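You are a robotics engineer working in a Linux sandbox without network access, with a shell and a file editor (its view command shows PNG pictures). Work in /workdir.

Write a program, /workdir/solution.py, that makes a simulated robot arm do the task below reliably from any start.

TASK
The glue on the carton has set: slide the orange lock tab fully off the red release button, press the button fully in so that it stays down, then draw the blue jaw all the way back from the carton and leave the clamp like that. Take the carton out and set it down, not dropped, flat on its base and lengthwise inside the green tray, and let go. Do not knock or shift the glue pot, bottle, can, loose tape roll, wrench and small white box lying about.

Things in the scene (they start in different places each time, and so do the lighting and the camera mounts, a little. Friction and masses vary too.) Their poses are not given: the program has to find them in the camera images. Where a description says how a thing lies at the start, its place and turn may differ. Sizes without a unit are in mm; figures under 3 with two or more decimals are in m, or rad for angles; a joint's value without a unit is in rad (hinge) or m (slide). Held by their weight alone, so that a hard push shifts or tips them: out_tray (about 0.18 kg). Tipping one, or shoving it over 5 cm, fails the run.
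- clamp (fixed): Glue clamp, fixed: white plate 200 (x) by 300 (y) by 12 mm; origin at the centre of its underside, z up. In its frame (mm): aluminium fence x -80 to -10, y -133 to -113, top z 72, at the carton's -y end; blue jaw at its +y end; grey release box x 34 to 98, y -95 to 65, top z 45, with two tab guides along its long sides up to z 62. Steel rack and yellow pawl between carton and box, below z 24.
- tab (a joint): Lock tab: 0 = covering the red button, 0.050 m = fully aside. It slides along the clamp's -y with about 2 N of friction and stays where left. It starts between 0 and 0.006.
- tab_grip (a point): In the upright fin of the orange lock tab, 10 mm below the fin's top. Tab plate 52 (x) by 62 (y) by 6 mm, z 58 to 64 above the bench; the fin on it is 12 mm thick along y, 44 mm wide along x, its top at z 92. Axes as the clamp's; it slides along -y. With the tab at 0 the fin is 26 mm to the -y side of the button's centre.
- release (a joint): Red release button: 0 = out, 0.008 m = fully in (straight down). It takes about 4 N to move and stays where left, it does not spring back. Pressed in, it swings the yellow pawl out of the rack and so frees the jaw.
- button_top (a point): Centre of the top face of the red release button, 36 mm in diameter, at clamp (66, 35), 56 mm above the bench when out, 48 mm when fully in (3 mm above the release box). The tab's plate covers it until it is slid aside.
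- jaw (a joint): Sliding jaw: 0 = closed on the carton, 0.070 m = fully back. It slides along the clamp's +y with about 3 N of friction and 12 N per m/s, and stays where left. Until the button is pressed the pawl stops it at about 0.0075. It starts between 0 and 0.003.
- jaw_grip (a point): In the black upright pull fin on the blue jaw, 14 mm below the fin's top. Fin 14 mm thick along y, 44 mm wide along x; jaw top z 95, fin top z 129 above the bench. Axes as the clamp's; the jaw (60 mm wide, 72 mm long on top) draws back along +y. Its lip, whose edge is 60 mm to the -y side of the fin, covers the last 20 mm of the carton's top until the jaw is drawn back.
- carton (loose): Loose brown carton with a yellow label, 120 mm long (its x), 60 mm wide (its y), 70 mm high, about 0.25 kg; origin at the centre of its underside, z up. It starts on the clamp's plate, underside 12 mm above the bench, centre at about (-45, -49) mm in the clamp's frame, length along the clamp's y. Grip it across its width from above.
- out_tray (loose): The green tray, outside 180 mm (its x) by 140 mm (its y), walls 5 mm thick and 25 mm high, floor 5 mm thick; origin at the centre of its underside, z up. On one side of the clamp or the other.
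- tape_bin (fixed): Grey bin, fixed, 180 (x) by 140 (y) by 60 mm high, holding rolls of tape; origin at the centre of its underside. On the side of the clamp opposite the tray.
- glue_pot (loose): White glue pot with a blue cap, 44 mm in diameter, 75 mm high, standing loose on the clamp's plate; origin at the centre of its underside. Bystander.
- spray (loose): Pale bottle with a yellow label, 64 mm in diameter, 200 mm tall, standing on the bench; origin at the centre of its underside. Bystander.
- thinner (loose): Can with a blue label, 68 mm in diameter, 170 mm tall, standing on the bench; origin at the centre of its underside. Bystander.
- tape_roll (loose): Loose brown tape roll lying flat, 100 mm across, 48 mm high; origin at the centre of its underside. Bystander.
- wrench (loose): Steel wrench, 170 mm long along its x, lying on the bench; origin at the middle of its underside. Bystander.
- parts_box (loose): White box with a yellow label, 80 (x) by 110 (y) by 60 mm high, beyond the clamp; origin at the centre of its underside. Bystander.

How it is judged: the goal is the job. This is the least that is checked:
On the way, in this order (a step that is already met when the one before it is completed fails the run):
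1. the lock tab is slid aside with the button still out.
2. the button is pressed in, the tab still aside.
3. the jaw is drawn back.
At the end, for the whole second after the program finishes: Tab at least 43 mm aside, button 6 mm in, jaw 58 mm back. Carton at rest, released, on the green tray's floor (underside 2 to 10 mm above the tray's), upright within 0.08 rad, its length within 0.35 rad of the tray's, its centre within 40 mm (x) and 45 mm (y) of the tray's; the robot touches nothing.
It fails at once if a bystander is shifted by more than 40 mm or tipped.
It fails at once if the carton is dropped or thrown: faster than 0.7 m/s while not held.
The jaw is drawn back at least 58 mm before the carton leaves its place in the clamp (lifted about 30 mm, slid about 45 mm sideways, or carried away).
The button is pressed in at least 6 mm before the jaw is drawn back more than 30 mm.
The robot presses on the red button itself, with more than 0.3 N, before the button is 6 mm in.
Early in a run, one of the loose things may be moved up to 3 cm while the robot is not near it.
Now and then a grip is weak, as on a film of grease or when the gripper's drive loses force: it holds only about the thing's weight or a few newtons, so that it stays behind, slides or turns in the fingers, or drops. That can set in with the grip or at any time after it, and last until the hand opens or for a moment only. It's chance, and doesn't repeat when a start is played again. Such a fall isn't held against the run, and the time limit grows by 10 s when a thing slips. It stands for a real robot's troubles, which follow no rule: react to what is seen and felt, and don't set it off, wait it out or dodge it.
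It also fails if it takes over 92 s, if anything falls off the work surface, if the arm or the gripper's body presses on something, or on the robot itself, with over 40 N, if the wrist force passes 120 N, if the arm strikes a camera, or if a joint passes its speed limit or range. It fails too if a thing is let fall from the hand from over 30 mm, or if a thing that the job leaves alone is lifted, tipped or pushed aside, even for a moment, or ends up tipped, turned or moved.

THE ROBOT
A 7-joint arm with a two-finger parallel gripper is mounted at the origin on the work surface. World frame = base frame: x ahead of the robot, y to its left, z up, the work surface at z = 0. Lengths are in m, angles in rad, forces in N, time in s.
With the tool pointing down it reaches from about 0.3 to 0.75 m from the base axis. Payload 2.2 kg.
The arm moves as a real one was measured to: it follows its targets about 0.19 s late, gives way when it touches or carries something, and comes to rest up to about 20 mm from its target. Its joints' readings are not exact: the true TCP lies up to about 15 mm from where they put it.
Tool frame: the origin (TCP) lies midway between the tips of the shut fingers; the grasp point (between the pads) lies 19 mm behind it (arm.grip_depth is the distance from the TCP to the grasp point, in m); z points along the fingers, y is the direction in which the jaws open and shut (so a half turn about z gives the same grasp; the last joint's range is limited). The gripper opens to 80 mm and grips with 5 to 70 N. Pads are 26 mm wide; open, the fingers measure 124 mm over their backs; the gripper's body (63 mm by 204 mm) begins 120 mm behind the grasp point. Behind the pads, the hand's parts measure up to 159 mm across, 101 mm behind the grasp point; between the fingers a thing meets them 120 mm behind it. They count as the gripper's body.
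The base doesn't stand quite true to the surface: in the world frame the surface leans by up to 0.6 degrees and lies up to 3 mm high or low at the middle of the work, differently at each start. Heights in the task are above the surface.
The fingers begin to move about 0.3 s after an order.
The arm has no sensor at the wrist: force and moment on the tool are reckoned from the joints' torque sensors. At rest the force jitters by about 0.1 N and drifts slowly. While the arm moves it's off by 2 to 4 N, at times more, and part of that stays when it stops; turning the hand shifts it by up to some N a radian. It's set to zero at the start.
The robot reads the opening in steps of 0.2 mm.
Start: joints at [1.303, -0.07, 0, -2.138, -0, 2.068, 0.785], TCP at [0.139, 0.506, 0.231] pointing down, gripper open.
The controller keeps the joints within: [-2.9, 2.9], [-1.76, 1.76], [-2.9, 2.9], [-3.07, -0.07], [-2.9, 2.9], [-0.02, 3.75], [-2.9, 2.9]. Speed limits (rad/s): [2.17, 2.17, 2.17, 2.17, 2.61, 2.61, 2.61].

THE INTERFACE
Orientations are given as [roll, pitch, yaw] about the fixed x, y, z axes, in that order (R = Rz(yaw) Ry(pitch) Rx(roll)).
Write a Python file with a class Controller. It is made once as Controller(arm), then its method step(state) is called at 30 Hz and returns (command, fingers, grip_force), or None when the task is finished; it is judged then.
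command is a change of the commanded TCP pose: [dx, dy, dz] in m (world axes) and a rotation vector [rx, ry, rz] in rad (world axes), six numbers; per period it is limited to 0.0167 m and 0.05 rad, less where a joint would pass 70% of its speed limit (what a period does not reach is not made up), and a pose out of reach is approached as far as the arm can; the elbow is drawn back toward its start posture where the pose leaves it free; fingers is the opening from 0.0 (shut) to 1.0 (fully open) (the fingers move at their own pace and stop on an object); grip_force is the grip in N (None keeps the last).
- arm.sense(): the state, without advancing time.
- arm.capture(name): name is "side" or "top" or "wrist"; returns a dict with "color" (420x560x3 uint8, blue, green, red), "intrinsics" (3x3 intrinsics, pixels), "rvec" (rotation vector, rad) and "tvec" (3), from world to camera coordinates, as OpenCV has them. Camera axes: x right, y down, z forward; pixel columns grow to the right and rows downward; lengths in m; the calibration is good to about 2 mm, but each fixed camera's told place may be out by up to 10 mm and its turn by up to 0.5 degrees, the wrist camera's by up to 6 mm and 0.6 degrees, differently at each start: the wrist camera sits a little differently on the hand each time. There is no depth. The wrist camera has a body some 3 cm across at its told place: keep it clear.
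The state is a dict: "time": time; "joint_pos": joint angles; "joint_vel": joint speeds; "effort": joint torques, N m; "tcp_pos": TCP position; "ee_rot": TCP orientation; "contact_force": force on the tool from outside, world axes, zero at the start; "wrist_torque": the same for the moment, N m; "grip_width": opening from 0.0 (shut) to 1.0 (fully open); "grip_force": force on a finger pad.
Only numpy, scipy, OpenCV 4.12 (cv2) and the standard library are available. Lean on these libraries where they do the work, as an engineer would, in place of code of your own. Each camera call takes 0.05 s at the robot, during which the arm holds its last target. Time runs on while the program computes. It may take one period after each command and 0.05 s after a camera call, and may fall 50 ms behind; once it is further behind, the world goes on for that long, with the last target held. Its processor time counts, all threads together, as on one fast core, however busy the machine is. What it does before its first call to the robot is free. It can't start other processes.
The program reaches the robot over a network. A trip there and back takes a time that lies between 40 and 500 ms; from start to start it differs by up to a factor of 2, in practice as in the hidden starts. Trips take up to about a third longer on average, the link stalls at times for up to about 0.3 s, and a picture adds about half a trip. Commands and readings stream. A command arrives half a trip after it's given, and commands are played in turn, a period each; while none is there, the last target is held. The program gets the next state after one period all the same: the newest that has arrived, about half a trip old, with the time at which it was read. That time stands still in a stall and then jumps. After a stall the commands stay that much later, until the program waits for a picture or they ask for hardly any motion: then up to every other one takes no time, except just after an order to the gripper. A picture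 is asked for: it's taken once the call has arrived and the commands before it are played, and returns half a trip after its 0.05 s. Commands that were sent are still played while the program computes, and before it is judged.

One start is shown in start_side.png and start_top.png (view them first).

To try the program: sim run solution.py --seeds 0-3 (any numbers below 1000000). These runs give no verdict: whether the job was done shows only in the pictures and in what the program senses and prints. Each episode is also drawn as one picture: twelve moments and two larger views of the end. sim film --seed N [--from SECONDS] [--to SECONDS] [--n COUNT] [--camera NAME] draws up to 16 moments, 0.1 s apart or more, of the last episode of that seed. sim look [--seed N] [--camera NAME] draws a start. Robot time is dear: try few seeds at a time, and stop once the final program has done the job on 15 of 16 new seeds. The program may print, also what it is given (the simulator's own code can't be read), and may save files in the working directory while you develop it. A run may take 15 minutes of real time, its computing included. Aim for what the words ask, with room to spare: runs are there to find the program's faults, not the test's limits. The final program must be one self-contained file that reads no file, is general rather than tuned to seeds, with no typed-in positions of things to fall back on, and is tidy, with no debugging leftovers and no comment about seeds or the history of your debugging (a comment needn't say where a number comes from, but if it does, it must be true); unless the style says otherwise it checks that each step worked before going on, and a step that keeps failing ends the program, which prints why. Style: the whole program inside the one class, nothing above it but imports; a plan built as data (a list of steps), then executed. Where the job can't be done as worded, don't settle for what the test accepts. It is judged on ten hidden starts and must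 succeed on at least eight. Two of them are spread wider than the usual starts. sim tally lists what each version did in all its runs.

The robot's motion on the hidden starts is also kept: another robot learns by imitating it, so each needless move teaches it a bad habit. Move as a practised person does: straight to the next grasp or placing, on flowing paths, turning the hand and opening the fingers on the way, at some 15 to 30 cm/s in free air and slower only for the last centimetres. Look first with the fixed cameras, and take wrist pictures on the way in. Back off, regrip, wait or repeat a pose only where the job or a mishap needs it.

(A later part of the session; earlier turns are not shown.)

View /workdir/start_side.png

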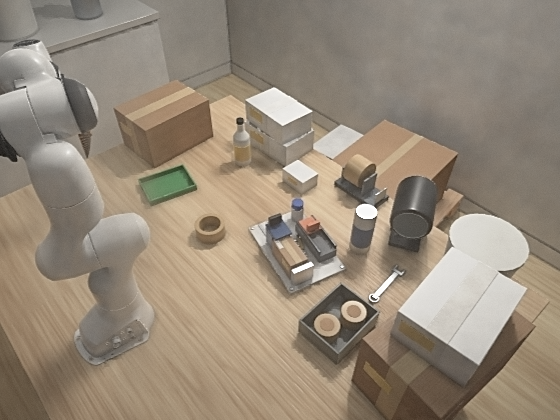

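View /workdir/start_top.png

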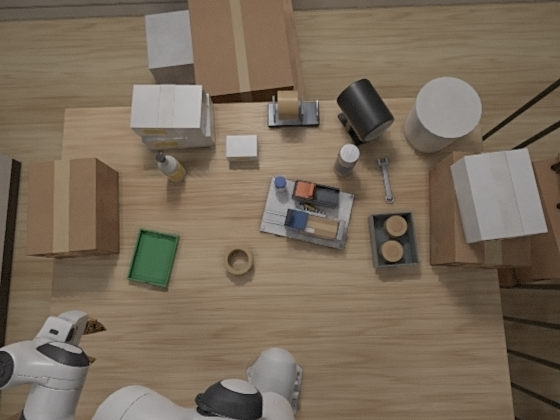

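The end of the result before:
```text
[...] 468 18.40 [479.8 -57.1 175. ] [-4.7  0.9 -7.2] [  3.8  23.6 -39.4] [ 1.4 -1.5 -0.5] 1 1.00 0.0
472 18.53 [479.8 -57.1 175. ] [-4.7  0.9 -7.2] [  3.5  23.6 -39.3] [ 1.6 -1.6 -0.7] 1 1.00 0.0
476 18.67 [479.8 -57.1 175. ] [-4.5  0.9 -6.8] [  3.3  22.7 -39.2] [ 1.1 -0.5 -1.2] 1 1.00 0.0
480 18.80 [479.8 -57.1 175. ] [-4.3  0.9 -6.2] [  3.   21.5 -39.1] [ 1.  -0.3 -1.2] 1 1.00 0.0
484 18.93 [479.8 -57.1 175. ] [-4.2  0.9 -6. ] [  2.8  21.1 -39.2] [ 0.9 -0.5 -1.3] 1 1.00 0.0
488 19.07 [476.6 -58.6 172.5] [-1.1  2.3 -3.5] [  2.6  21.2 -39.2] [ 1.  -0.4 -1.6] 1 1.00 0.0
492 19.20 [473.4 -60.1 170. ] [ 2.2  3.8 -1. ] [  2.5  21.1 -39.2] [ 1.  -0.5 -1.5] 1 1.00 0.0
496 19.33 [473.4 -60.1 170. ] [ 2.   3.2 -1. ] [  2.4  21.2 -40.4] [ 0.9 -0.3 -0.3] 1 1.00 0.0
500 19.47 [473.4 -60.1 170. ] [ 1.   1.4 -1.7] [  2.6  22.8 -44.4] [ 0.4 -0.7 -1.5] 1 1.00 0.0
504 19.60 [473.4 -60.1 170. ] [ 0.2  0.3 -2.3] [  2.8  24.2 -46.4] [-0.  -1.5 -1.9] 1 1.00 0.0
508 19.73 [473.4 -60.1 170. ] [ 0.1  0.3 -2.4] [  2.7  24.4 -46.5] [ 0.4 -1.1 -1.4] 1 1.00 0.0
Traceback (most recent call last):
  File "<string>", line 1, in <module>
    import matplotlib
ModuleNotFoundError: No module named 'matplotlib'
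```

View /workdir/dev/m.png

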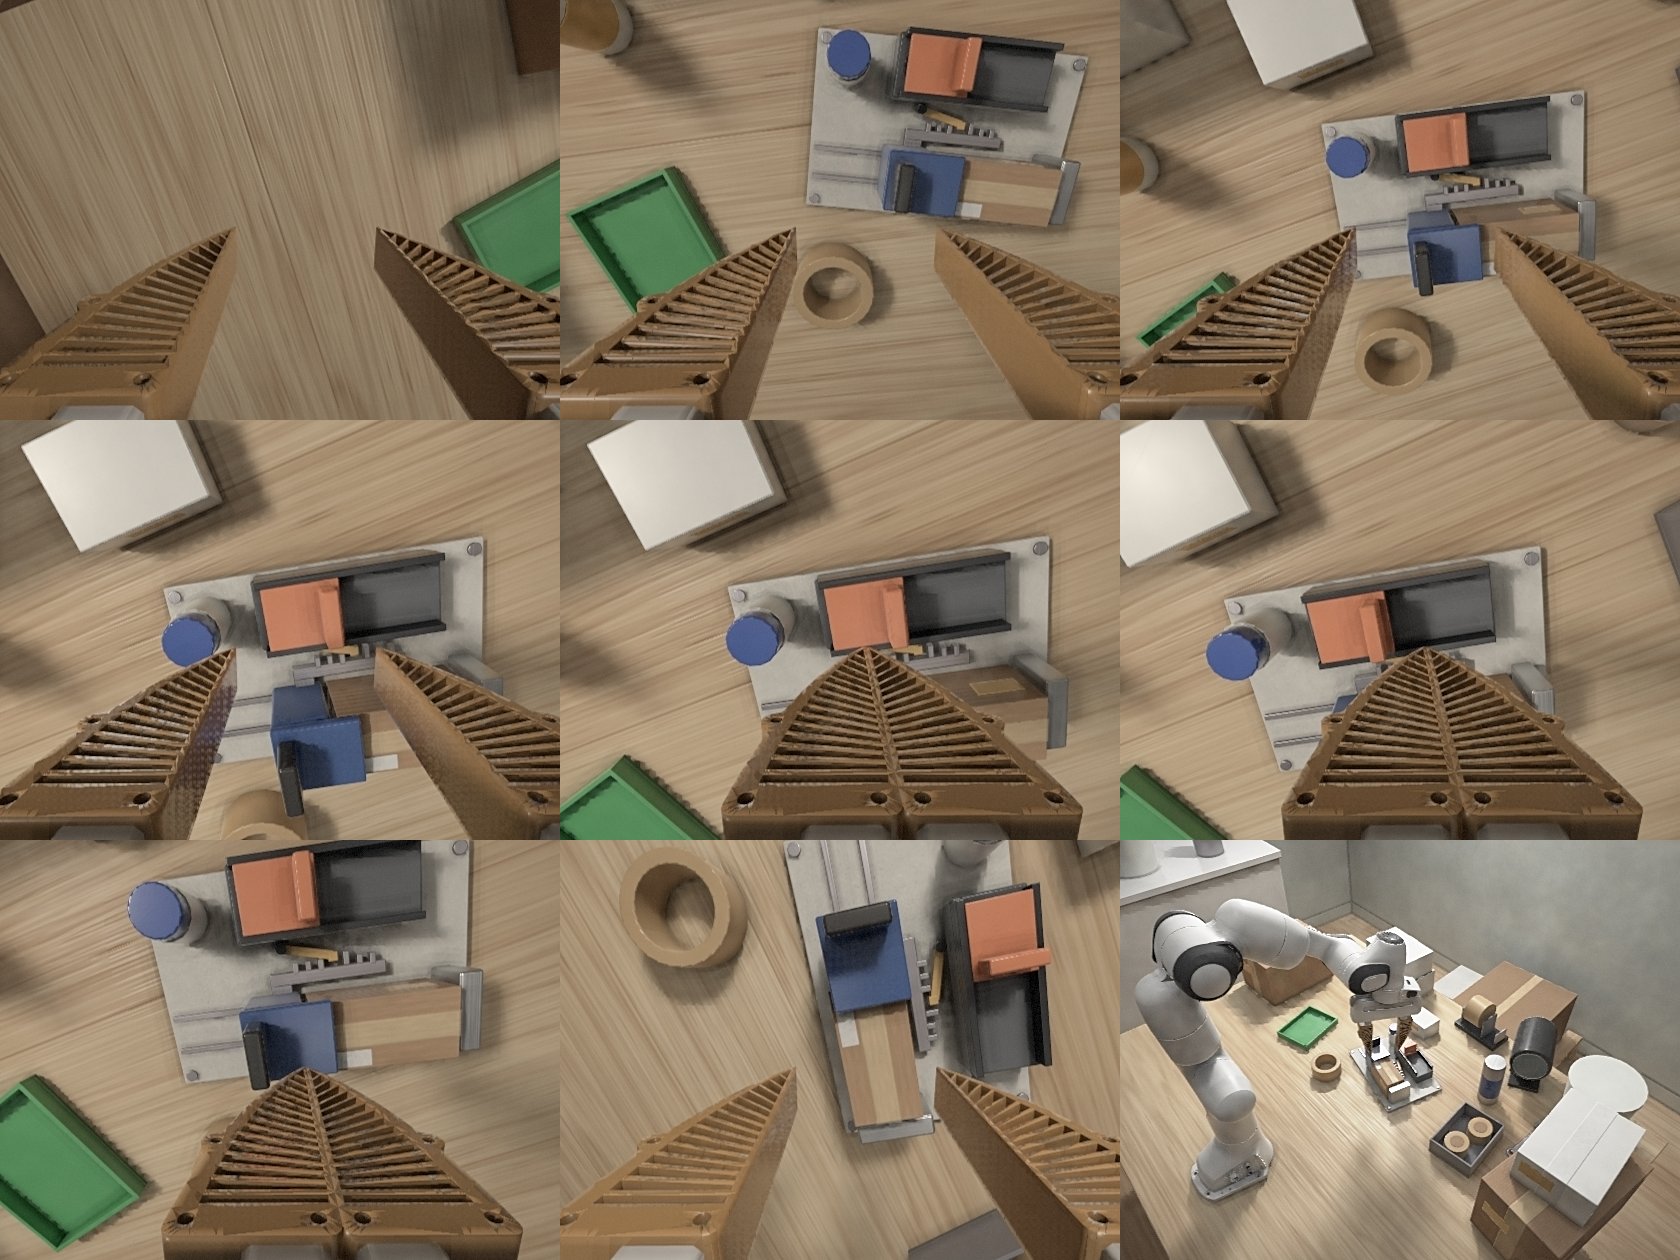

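```bash
cd /workdir; cat > dev/d.py <<'E'
import pickle,glob,cv2,numpy as np
ims=[]
for f in sorted(glob.glob('data/probe*')): ims.append(pickle.load(open(f,'rb'))['wrist']['color'])
for f in ['data/ex_590.pkl','data/ex_532.pkl']:
    log,pics,cl=pickle.load(open(f,'rb')); w=[p['color'] for p in pics if p['name']=='wrist']; ims+= [w[0],w[6]]
ims=[cv2.resize(i[210:],None,fx=2,fy=2,interpolation=cv2.INTER_CUBIC) for i in ims]
cv2.imwrite('dev/m.png',np.vstack([np.hstack(ims[i:i+2]) for i in range(0,6,2)]))
cv2.imwrite('dev/n.png',np.hstack([cv2.resize(w[6][:270,110:500],None,fx=3,fy=3,interpolation=cv2.INTER_CUBIC),cv2.resize(w[7][:324,210:510],None,fx=2.5,fy=2.5,interpolation=cv2.INTER_CUBIC)]))
E
python3 dev/d.py
```

View /workdir/dev/m.png

View /workdir/dev/n.png

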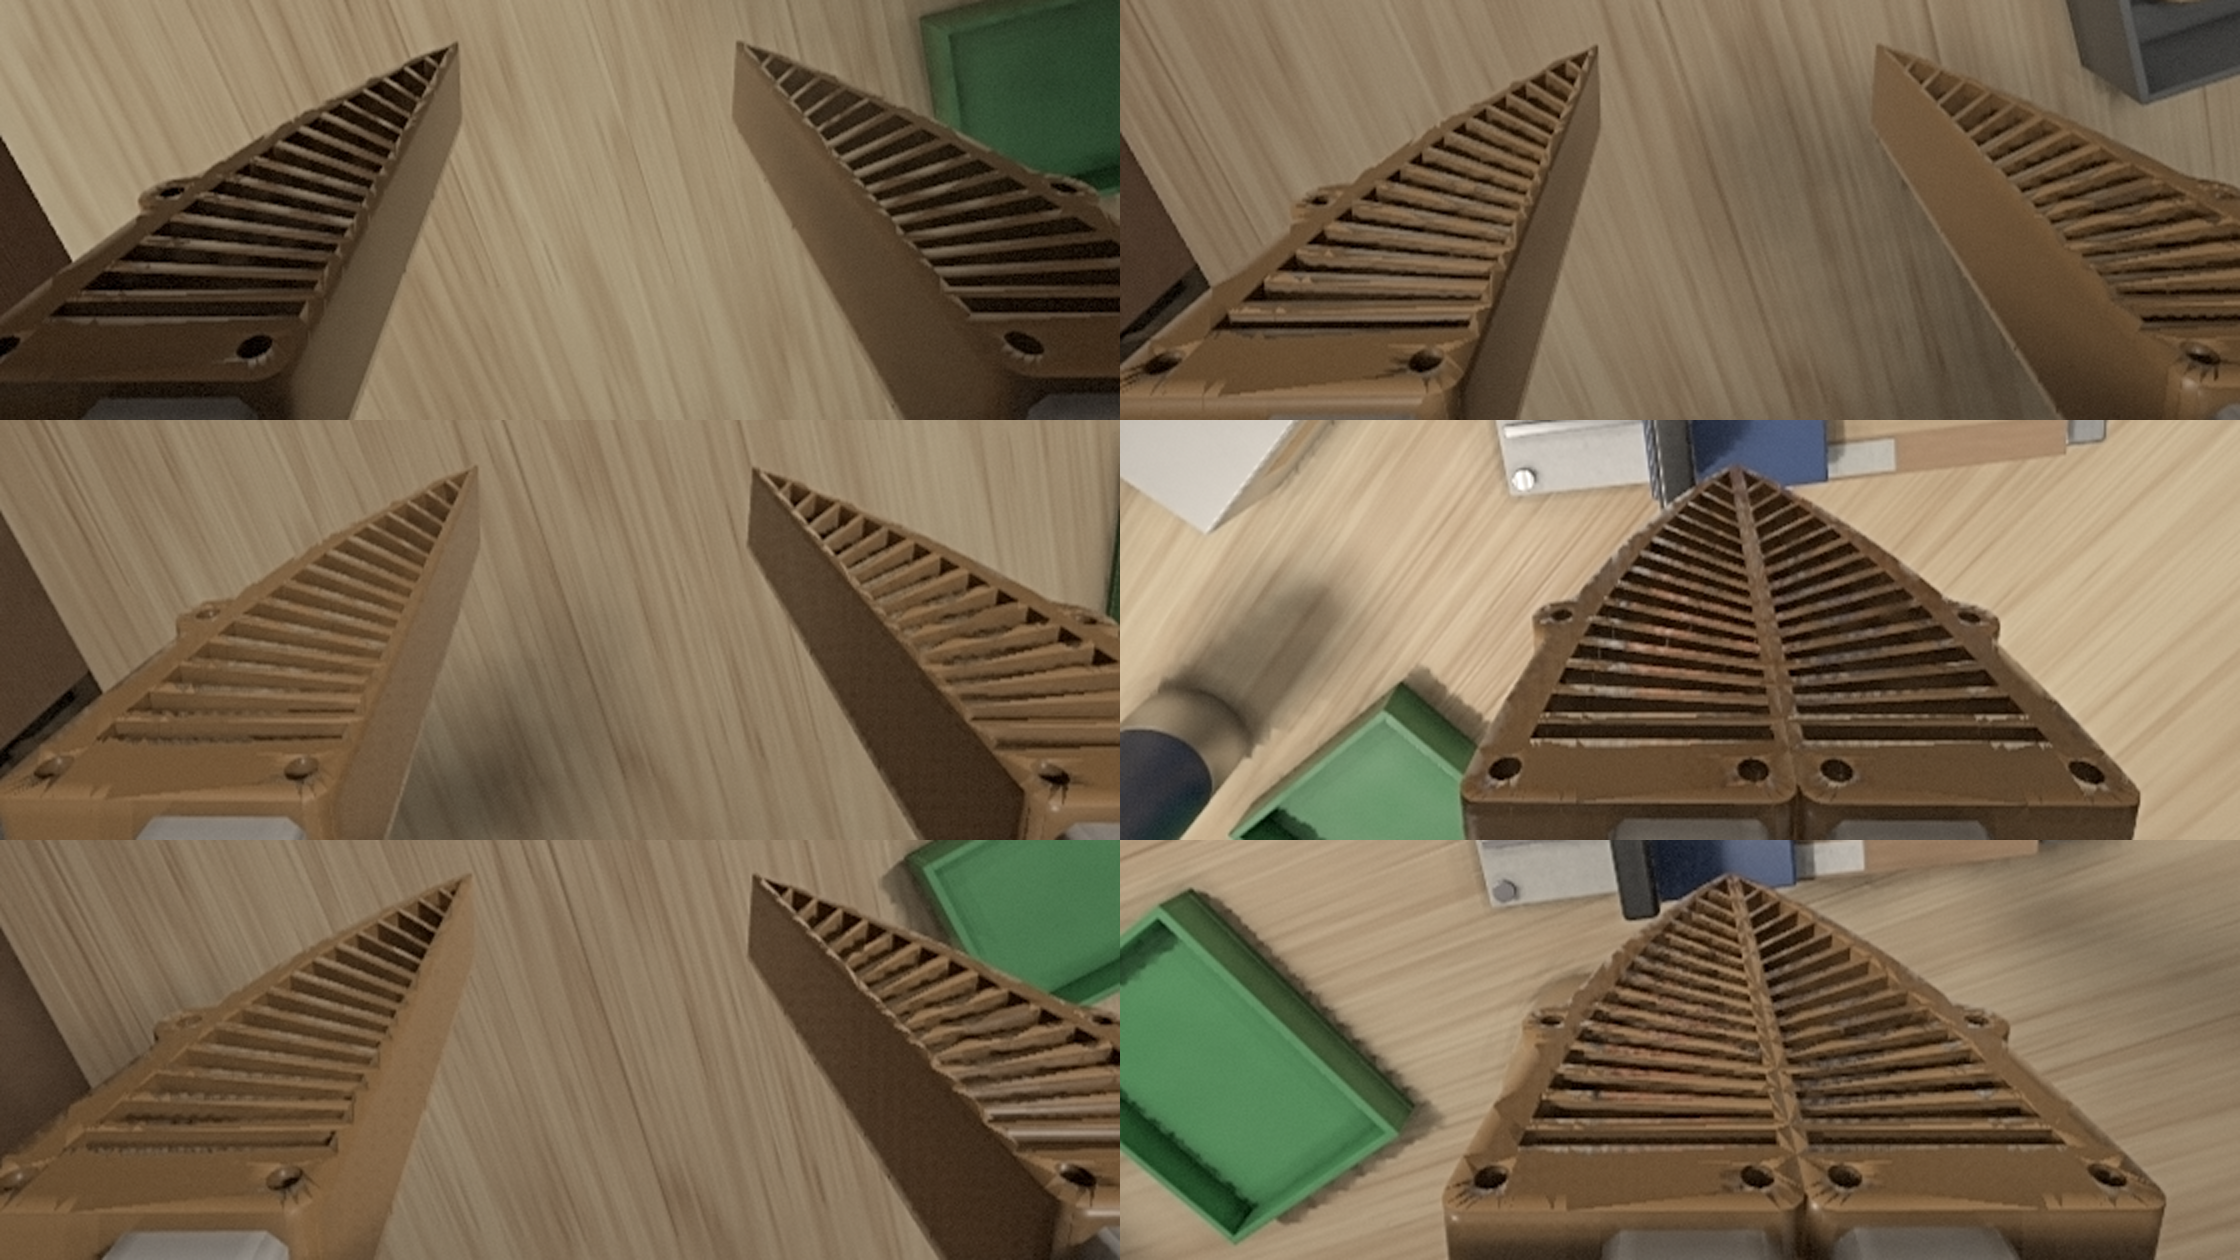

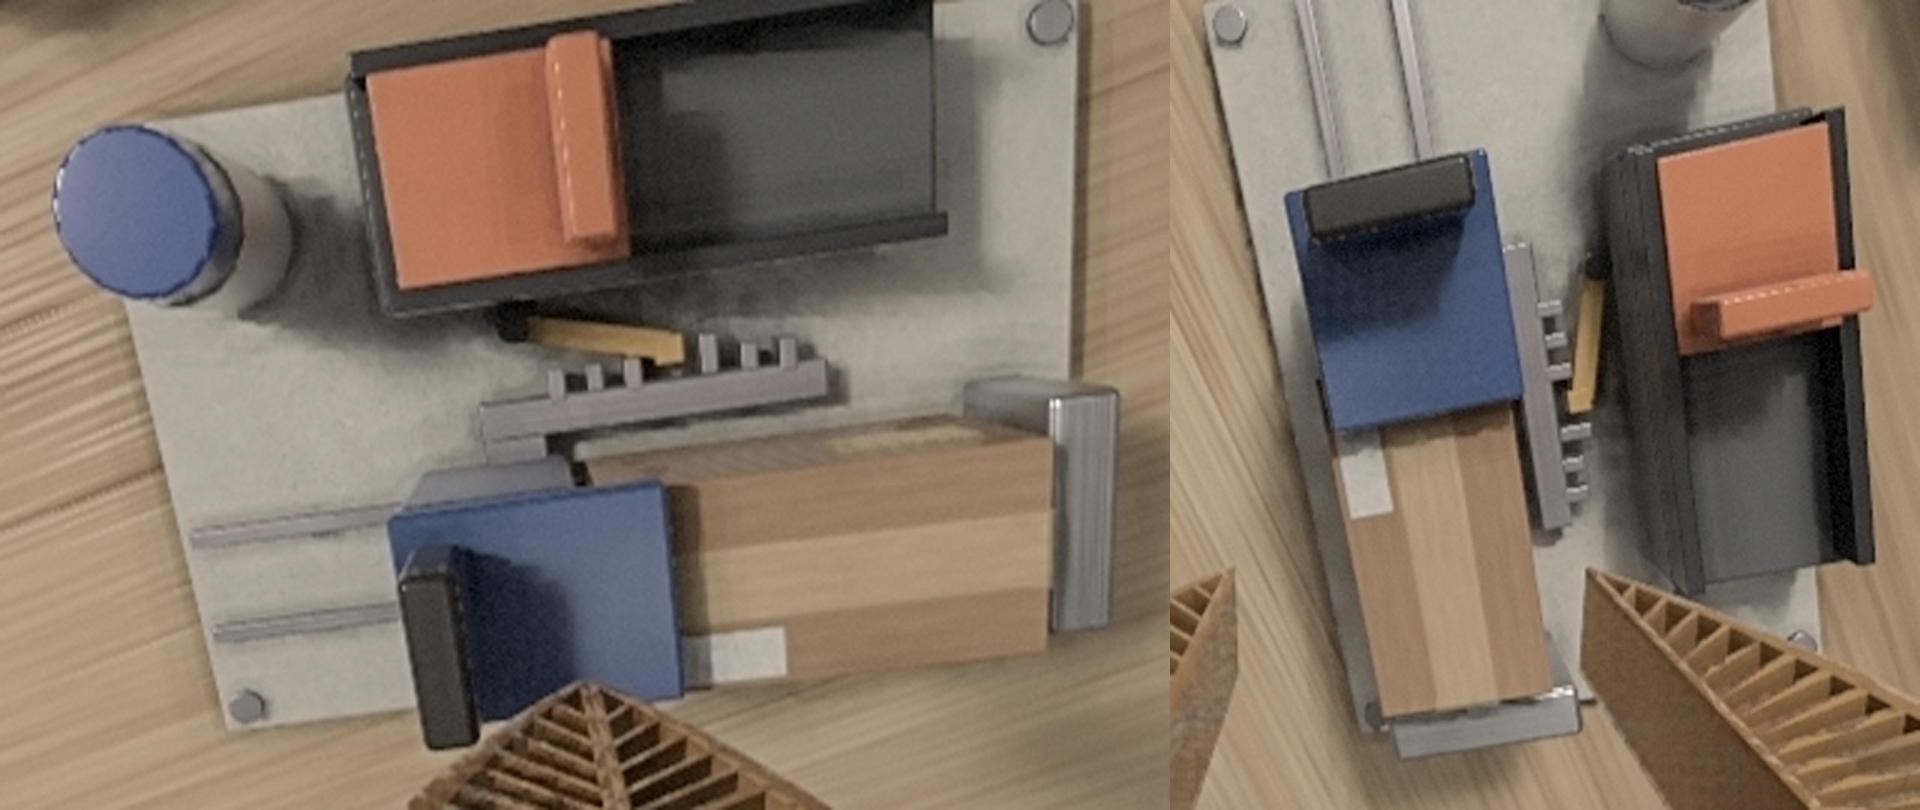

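```bash
cd /workdir; cat > dev/e.py <<'E'
# hand-measured correspondences -> pose by PnP, then back-project other features to get the visual geometry
import pickle,cv2,numpy as np
from scipy.spatial.transform import Rotation as R
np.set_printoptions(precision=1,suppress=True,linewidth=200)
log,pics,cl=pickle.load(open('data/ex_532.pkl','rb')); w=[p for p in pics if p['name']=='wrist']
im=w[1]['color']; cv2.imwrite('dev/m.png',cv2.resize(im[10:250,230:550],None,fx=5,fy=5,interpolation=cv2.INTER_CUBIC))
E
python3 dev/e.py
```

View /workdir/dev/m.png

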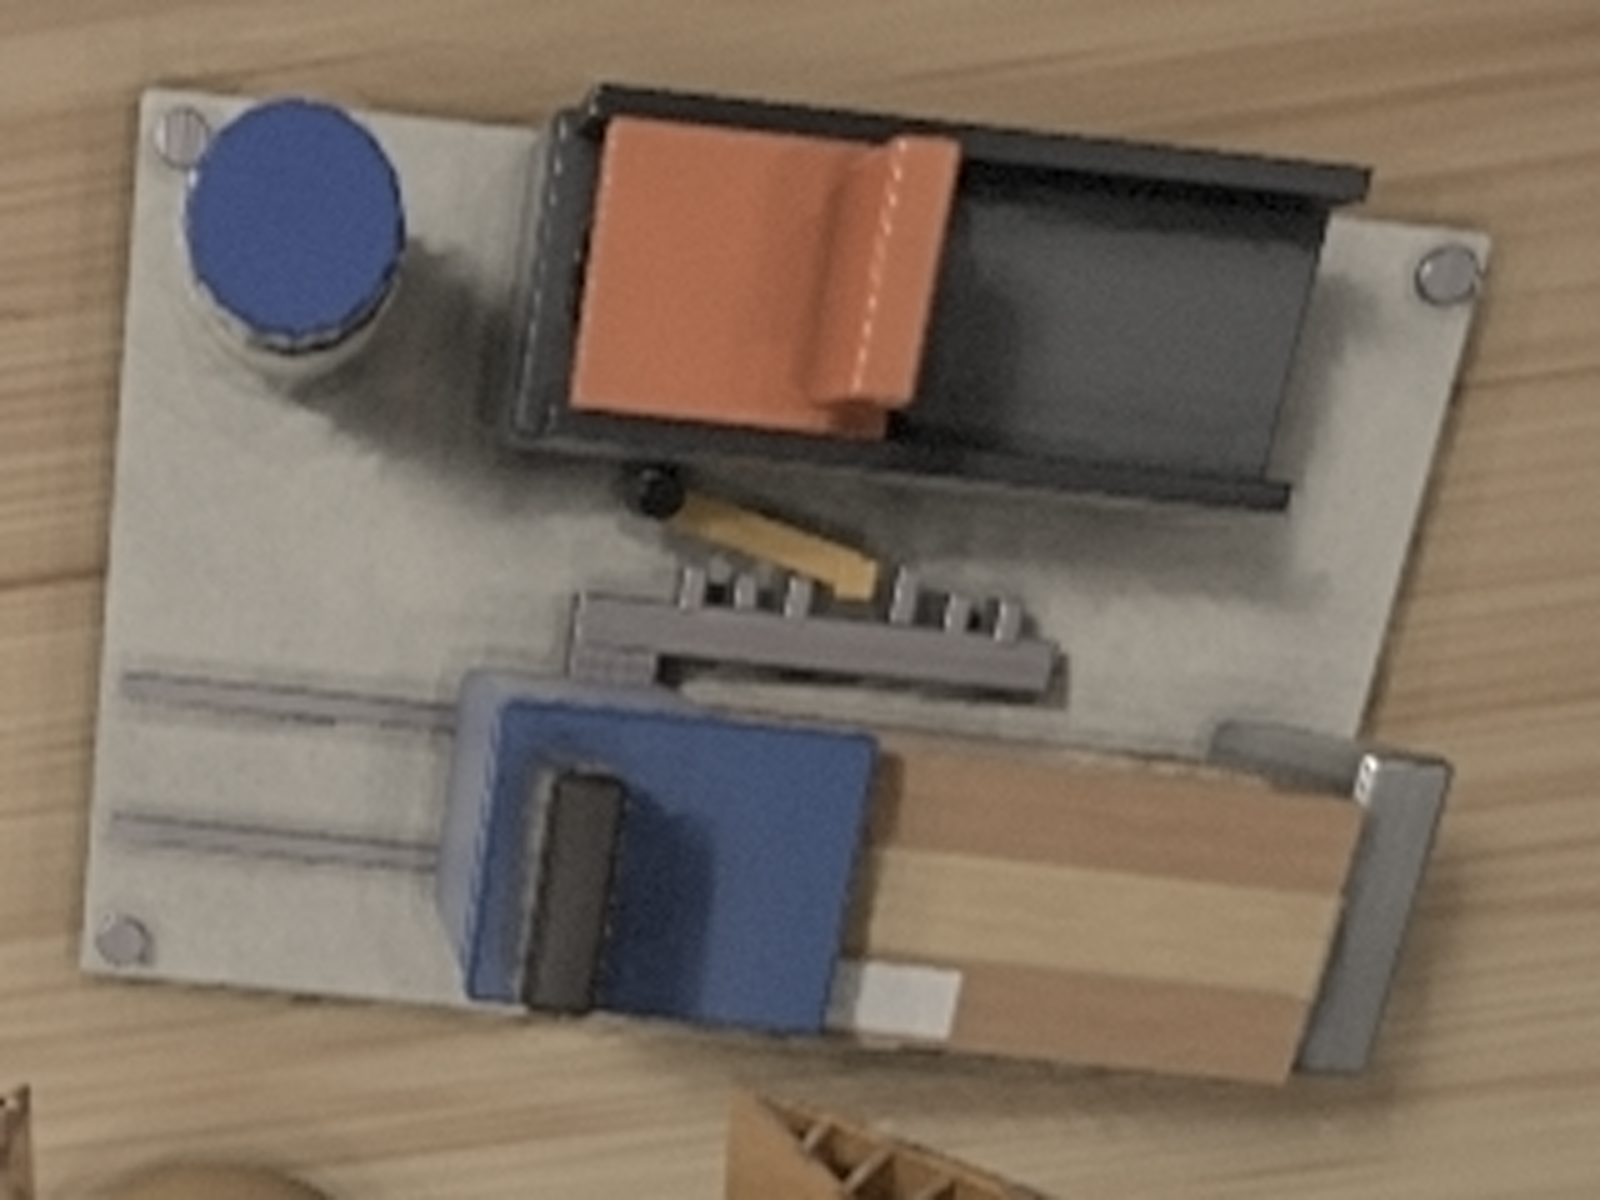

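```bash
cd /workdir; cat >> dev/e.py <<'E'
px=lambda u,v:np.array([(u+.5)/5-.5+230,(v+.5)/5-.5+10])
K=w[1]['intrinsics']
obj=np.array([[100,150,12],[100,-150,12],[-100,150,12],[-10,-133,72],[-80,-133,72],[34,-95,45],[-10,-113,72]],float)
uv=np.array([px(143,88),px(1492,233),px(82,968),px(1450,760),px(1368,1075),px(1262,508),px(1365,755)])
keep=[0,1,2,3,4,6]
ok,r,t=cv2.solvePnP(obj[keep],uv[keep],K,None,flags=cv2.SOLVEPNP_SQPNP); r,t=cv2.solvePnPRefineLM(obj[keep],uv[keep],K,None,r,t)
print(cv2.projectPoints(obj,r,t,K,None)[0][:,0]-uv)
Rm=cv2.Rodrigues(r)[0]; o=-Rm.T@t[:,0]; print(o)
lab=cv2.cvtColor(im.astype(np.float32)/255,cv2.COLOR_BGR2Lab)
def b(n,u,v,z):
    d=Rm.T@np.linalg.solve(K,[*px(u,v),1]); p=px(u,v).round().astype(int); print(n,o+d*(z-o[2])/d[2],lab[p[1],p[0]])
for a in [('tab',612,118,64),('tab',572,405,64),('tab',885,437,64),('fin',960,142,92),('fin',912,405,92),('fin',853,400,92),('guide',598,85,62),('guide',1372,168,62),('guide',1366,202,62),('guide',1290,484,62),('guide',1286,512,62),('box',1330,212,45),('box',520,432,45),('jaw',503,700,95),('jaw',878,735,95),('jaw',822,1035,95),('jaw',467,998,95),('jfin',555,770,129),('jfin',628,775,129),('jfin',590,1015,129),('carton',1360,800,82),('carton',1285,1083,82),('tape',1340,895,82),('tape',1310,998,82),('label',962,972,82),('label',950,1040,82),('pot',295,218,87),('jawbase',462,672,12),('jawbase',435,880,12),('rack',575,595,24),('rack',1050,688,24),
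  ('cplate',300,600,12),('cwood',800,30,0),('ctab',700,280,64),('cbox',1150,350,45),('cjaw',780,880,95),('cfin',575,900,129),('ccart',1100,820,82),('ctape',1100,920,82),('cfence',1370,930,72)]: b(*a)
E
python3 dev/e.py
```

```text
[[ 0.2 -0.2]
 [ 0.   0.1]
 [ 0.4  0.7]
 [ 1.4 -0.2]
 [-1.2  0.8]
 [-1.   1.9]
 [-0.6 -1.1]]
[ 17.6 114.5 412.2]
tab [92.7 56.7 64. ] [30.3  7.6  8.9]
tab [41.  56.7 64. ] [31.4  6.8  7.9]
tab [41.1 -6.2 64. ] [4.5 3.2 3.1]
fin [88.8  0.2 92. ] [21.7  5.4  7.7]
fin [45.1 -0.3 92. ] [12.   5.   5.7]
fin [44.9 10.6 92. ] [23.2 18.9 20.8]
guide [98.5 59.9 62. ] [40.5  2.5  9.2]
guide [ 98.8 -90.4  62. ] [40.9  3.6 14. ]
guide [ 92.8 -91.   62. ] [42.   3.1 11.9]
guide [ 40.3 -90.2  62. ] [35.3 -0.1  4.5]
guide [ 34.9 -90.9  62. ] [38.7  0.4  4. ]
box [ 93.9 -94.2  45. ] [37.2  1.1  4.9]
box [35.9 63.7 45. ] [21.2 -0.2  2.1]
jaw [-14.7  67.1  95. ] [46.4  1.6 -8.2]
jaw [-14.3  -4.9  95. ] [39.5  2.2  1.5]
jaw [-74.6  -5.6  95. ] [27.   1.6  4. ]
jaw [-73.8  66.3  95. ] [49.3  1.  -0.3]
jfin [-22.1  61.8 129. ] [27.   0.2 -0.6]
jfin [-21.8  49.2 129. ] [ 30.9   1.3 -10.3]
jfin [-65.   49.2 129. ] [44.8  1.5  7.5]
carton [ -19.1 -108.8   82. ] [63.   2.   7.8]
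carton [ -79.5 -109.8   82. ] [38.5  4.3 13.8]
tape [ -38.6 -110.2   82. ] [41.9  2.9 11.2]
tape [ -60.7 -110.    82. ] [48.7  2.8 11.5]
label [-62.1 -36.8  82. ] [51.5  4.3 13.8]
label [-76.9 -37.4  82. ] [49.3  4.9 13.5]
pot [ 66.1 114.7  87. ] [ 34.    6.3 -25. ]
jawbase [-17.5  65.3  12. ] [55.7  0.6  3.2]
jawbase [-68.4  65.5  12. ] [47.6  0.8  0.3]
rack [ 3.2 43.4 24. ] [33.3  0.7  4.9]
rack [ -6.9 -69.2  24. ] [27.8  1.2  5.2]
cplate [ -4.6 105.4  12. ] [64.6  0.4  6. ]
cwood [128.    7.4   0. ] [53.6  4.6 17.4]
ctab [66.2 35.3 64. ] [50.5 22.4 26.2]
cbox [ 64.6 -64.1  45. ] [34.4  0.2  0.7]
cjaw [-44.    8.6  95. ] [ 35.2   2.5 -17. ]
cfin [-44.4  55.  129. ] [28.5  0.7  2.3]
ccart [-28.2 -57.7  82. ] [49.9  7.1 17.9]
ctape [-48.5 -62.6  82. ] [58.6  3.3 18.7]
cfence [ -47.2 -125.4   72. ] [42.7 -0.2  3.1]
```

```bash
cd /workdir; for s in $(seq 2 41); do p=$(sim look --seed $s --camera wrist | awk '{print $2}'); mv $p data/lookwrist_$s.png; done
cat > dev/f.py <<'E'
import cv2,numpy as np
np.set_printoptions(precision=1,suppress=True,linewidth=200)
fs=[]
for s in range(2,42):
    im=cv2.imread(f'data/lookwrist_{s}.png').astype(np.float32)+12
    fs.append(np.log(im[...,2]/im[...,0]))
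v=[np.clip((f[200:]-.2)*300,0,255).astype(np.uint8) for f in fs[:15]]+[np.clip((np.mean(fs,0)[200:]-.2)*300,0,255).astype(np.uint8)]
cv2.imwrite('dev/m.png',np.vstack([np.hstack(v[i:i+4]) for i in range(0,16,4)]))
E
python3 dev/f.py
```

View /workdir/dev/m.png

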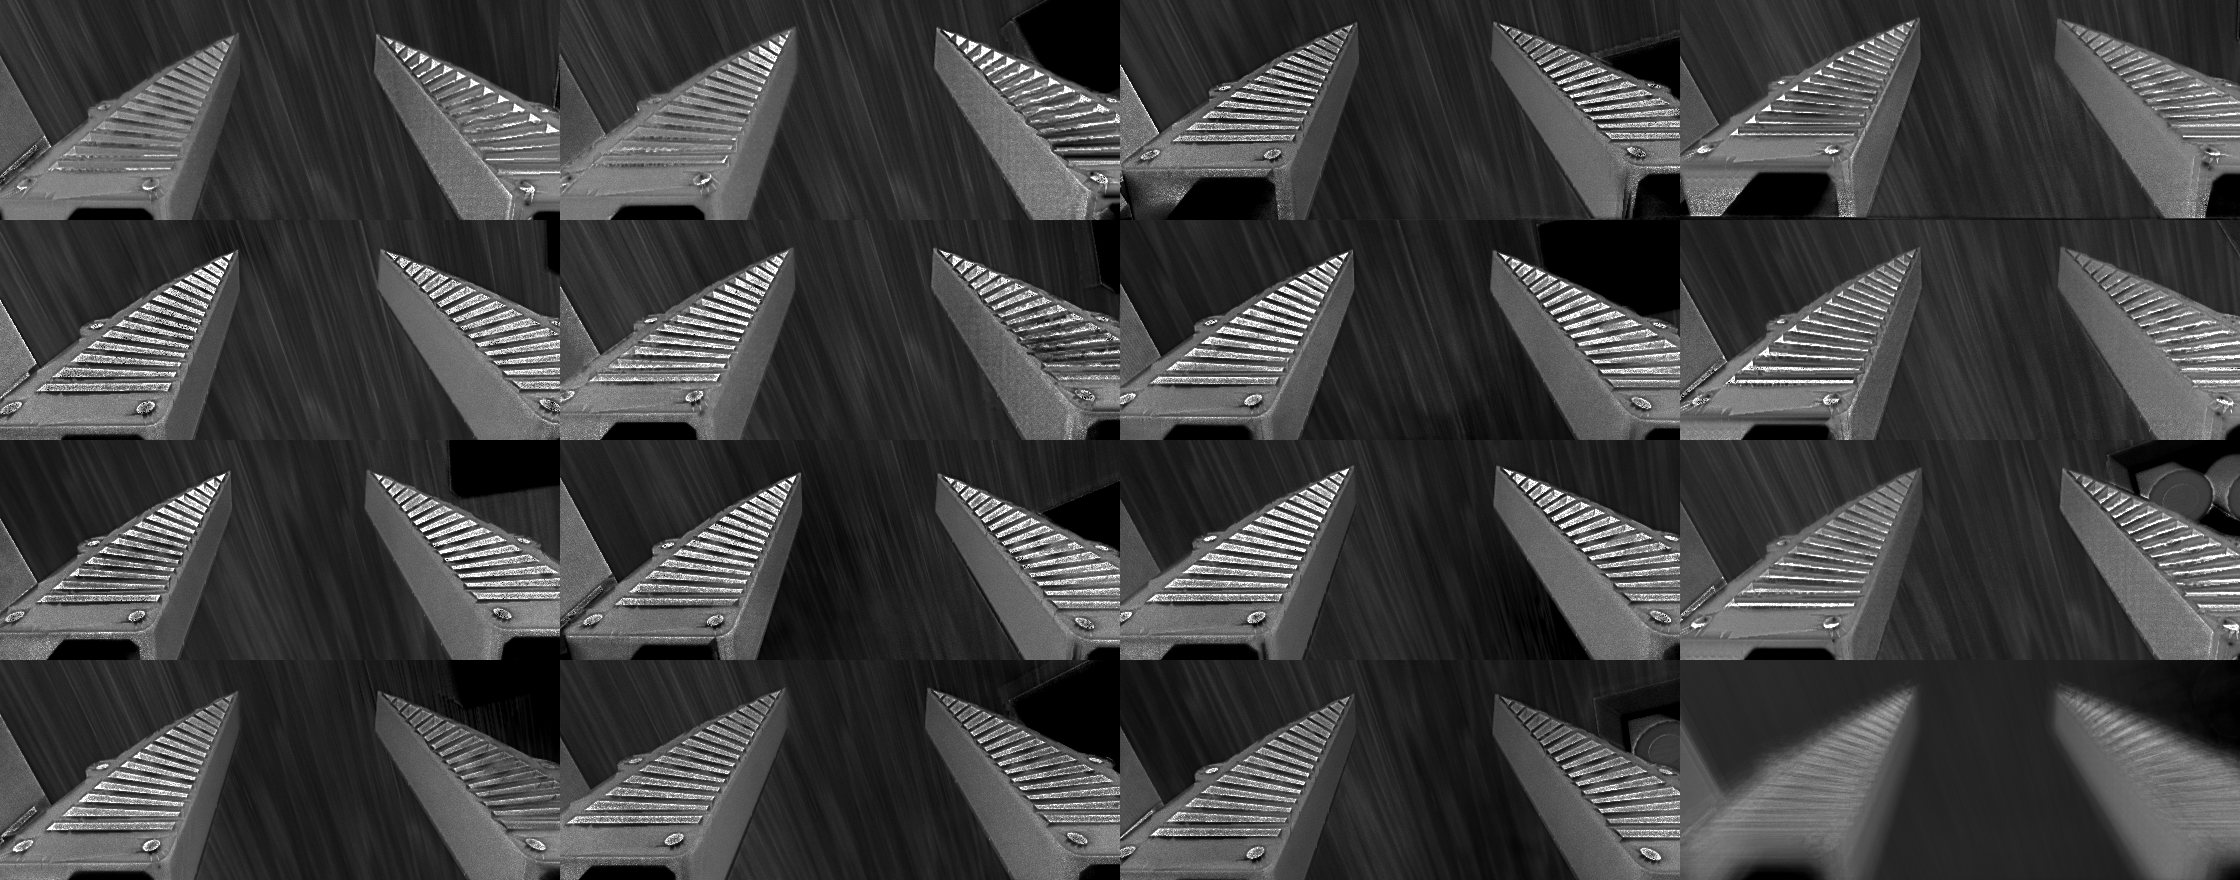

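```bash
cd /workdir; cat > dev/g.py <<'E'
import cv2,numpy as np,pickle,glob
from scipy.spatial.transform import Rotation as R
from scipy.optimize import least_squares
from scipy.ndimage import map_coordinates
np.set_printoptions(precision=2,suppress=True,linewidth=200)
d=pickle.load(open(glob.glob('data/probe*')[0],'rb')); K=d['wrist']['intrinsics']
Rc=R.from_rotvec(d['wrist']['rvec']).as_matrix(); Rt=R.from_euler('xyz',d['st']['ee_rot']).as_matrix()
M=Rc@Rt; m=(Rc@d['st']['tcp_pos']+d['wrist']['tvec'])*1000
def segs(g):
    xa,ya,za,xc,yc,yd=g; S=[]
    for s in (-1,1):
        A=[xa,s*(40+ya),za];B=[-xa,s*(40+ya),za];C=[xc,s*(40+yc),-60];D=[-xc,s*(40+yd),-60]
        A2=[xa,s*(40+ya+1),za]
        S+=[(A2,C,s),(B,A,s),(D,B,s)]
    return S
def proj(P,e):
    X=(P@M.T+m)@R.from_rotvec(e[3:]/1000).as_matrix().T+e[:3]; X=X@K.T; return X[:,:2]/X[:,2:]
u=np.linspace(.12,.92,16)[:,None]
def pts(g): return np.vstack([np.array(a)+(np.array(b)-a)*u for a,b,s in segs(g)]),np.vstack([np.tile((np.array(b)-a)*s/100,(16,1)) for a,b,s in segs(g)])
g=np.array([12,0,0,13,20,0.]); F=[];E=[]
for s in range(2,42):
    im=cv2.GaussianBlur(cv2.imread(f'data/lookwrist_{s}.png').astype(np.float32)+12,(0,0),.8); F.append(np.clip(np.log(im[...,2]/im[...,0]),.3,.65)); E.append(np.zeros(6))
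sig=np.array([3,3,3,5,5,5.])
for rng in (18,8,4,3,3):
    obs=[]
    for i,f in enumerate(F):
        P,T=pts(g); p=proj(P,E[i]); t=proj(P+T,E[i])-p; t/=np.linalg.norm(t,axis=1)[:,None]; n=np.c_[-t[:,1],t[:,0]]
        o=np.arange(-rng,rng+.01,.25); q=p[:,None]+n[:,None]*o[None,:,None]
        smp=lambda q:map_coordinates(f,[q[...,1],q[...,0]],order=1,mode='nearest')
        gr=smp(q+n[:,None])-smp(q-n[:,None]); k=gr.argmax(1); obs.append((p+n*o[k][:,None],n))
    def res(x):
        P,_=pts(x[:6]); r=[]
        for i,(q,n) in enumerate(obs):
            e=x[6+6*i:12+6*i]; a=((proj(P,e)-q)*n).sum(1); r+=[np.sign(a)*np.sqrt(np.log1p(a*a)),e/sig*.7]
        return np.concatenate(r)
    s=least_squares(res,np.r_[g,np.ravel(E)],max_nfev=12); g=s.x[:6]; E=list(s.x[6:].reshape(-1,6)); print(g,s.cost)
E=np.array(E); print(E.mean(0),E.std(0),np.abs(E).max(0)); print(E[:8])
print('tcp shift',np.array([(R.from_rotvec(e[3:]/1000).apply(m)+e[:3]-m)@M for e in E]).T)
v=[]
for i in range(6):
    im=cv2.resize(cv2.imread(f'data/lookwrist_{i+2}.png'),None,fx=3,fy=3,interpolation=cv2.INTER_CUBIC)
    for p in proj(pts(g)[0],E[i]): cv2.circle(im,tuple((p*3+1).round().astype(int)),1,(255,0,0),-1)
    v.append(im[630:1080,400:1400])
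cv2.imwrite('dev/m.png',np.vstack([np.hstack(v[i:i+2]) for i in range(0,6,2)]))
E
python3 dev/g.py
```

View /workdir/dev/m.png

```text
[12.46  0.93 -0.31 12.83 25.34  0.98] 3059.011837926818
[12.51  0.53 -1.23 12.5  25.57  0.55] 1314.433120362477
[12.36  0.37 -1.82 11.75 27.81  0.15] 728.8323248666873
[12.22  0.32 -1.99 11.75 29.51  0.15] 628.1470760351557
[12.2   0.32 -2.   11.53 30.08  0.05] 559.7499499143703
[-0.32 -0.11 -0.08  0.39  1.23  1.48] [2.21 2.5  2.76 2.94 3.65 4.23] [5.24 5.41 5.61 7.53 8.79 9.68]
[[ 0.55  3.16  2.67 -1.89  3.78  4.15]
 [ 0.54 -0.87 -1.73 -2.96 -1.84  0.31]
 [ 0.88 -2.64  4.72  2.44 -3.41 -2.25]
 [ 2.28 -5.39  2.37  0.77 -2.    5.87]
 [ 2.06  0.09 -3.56 -2.67 -1.9  -5.22]
 [-1.45 -1.11 -0.37 -6.2   0.45 -2.75]
 [-2.02  1.09 -0.96 -0.54  2.04  6.83]
 [ 2.04 -0.48 -0.97 -0.68  2.8  -1.33]]
tcp shift [[-4.09  0.7   1.94  4.75  0.3   0.05 -1.01  0.59 -2.69 -3.9   2.47  0.43 -1.83  1.14 -2.77  3.93 -2.9  -0.66  0.63  2.54 -1.01 -1.11  5.2  -1.45 -4.17  1.26  3.88 -2.4  -2.29  3.7   0.77  6.22
  -2.79 -2.75  1.84 -0.64 -2.24  2.93 -0.55  3.35]
 [ 1.19  0.17  0.26  1.76  1.81 -1.3  -1.78  2.62 -3.86  2.26 -0.69  3.34  1.18 -5.58 -0.86 -0.67  1.   -2.85  0.18  0.57  0.93  0.82 -4.54 -4.27 -1.38  4.08 -2.71  0.55 -0.16  4.74 -0.97  0.26
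  -2.17  1.    2.03 -1.04  0.94  2.53 -4.14  0.26]
 [ 1.66 -1.66  5.42  3.62 -3.63 -0.53 -1.27 -0.91  3.55  2.37 -3.76 -1.81 -0.74 -4.07 -2.78 -3.46 -3.26  0.95 -2.04 -0.96  1.96 -4.49  2.95 -1.5  -0.82  2.2   1.29 -2.25  2.59 -0.77 -1.81  1.63
  -0.89  4.31  2.63  4.73 -1.74 -0.13  5.58 -4.06]]
```

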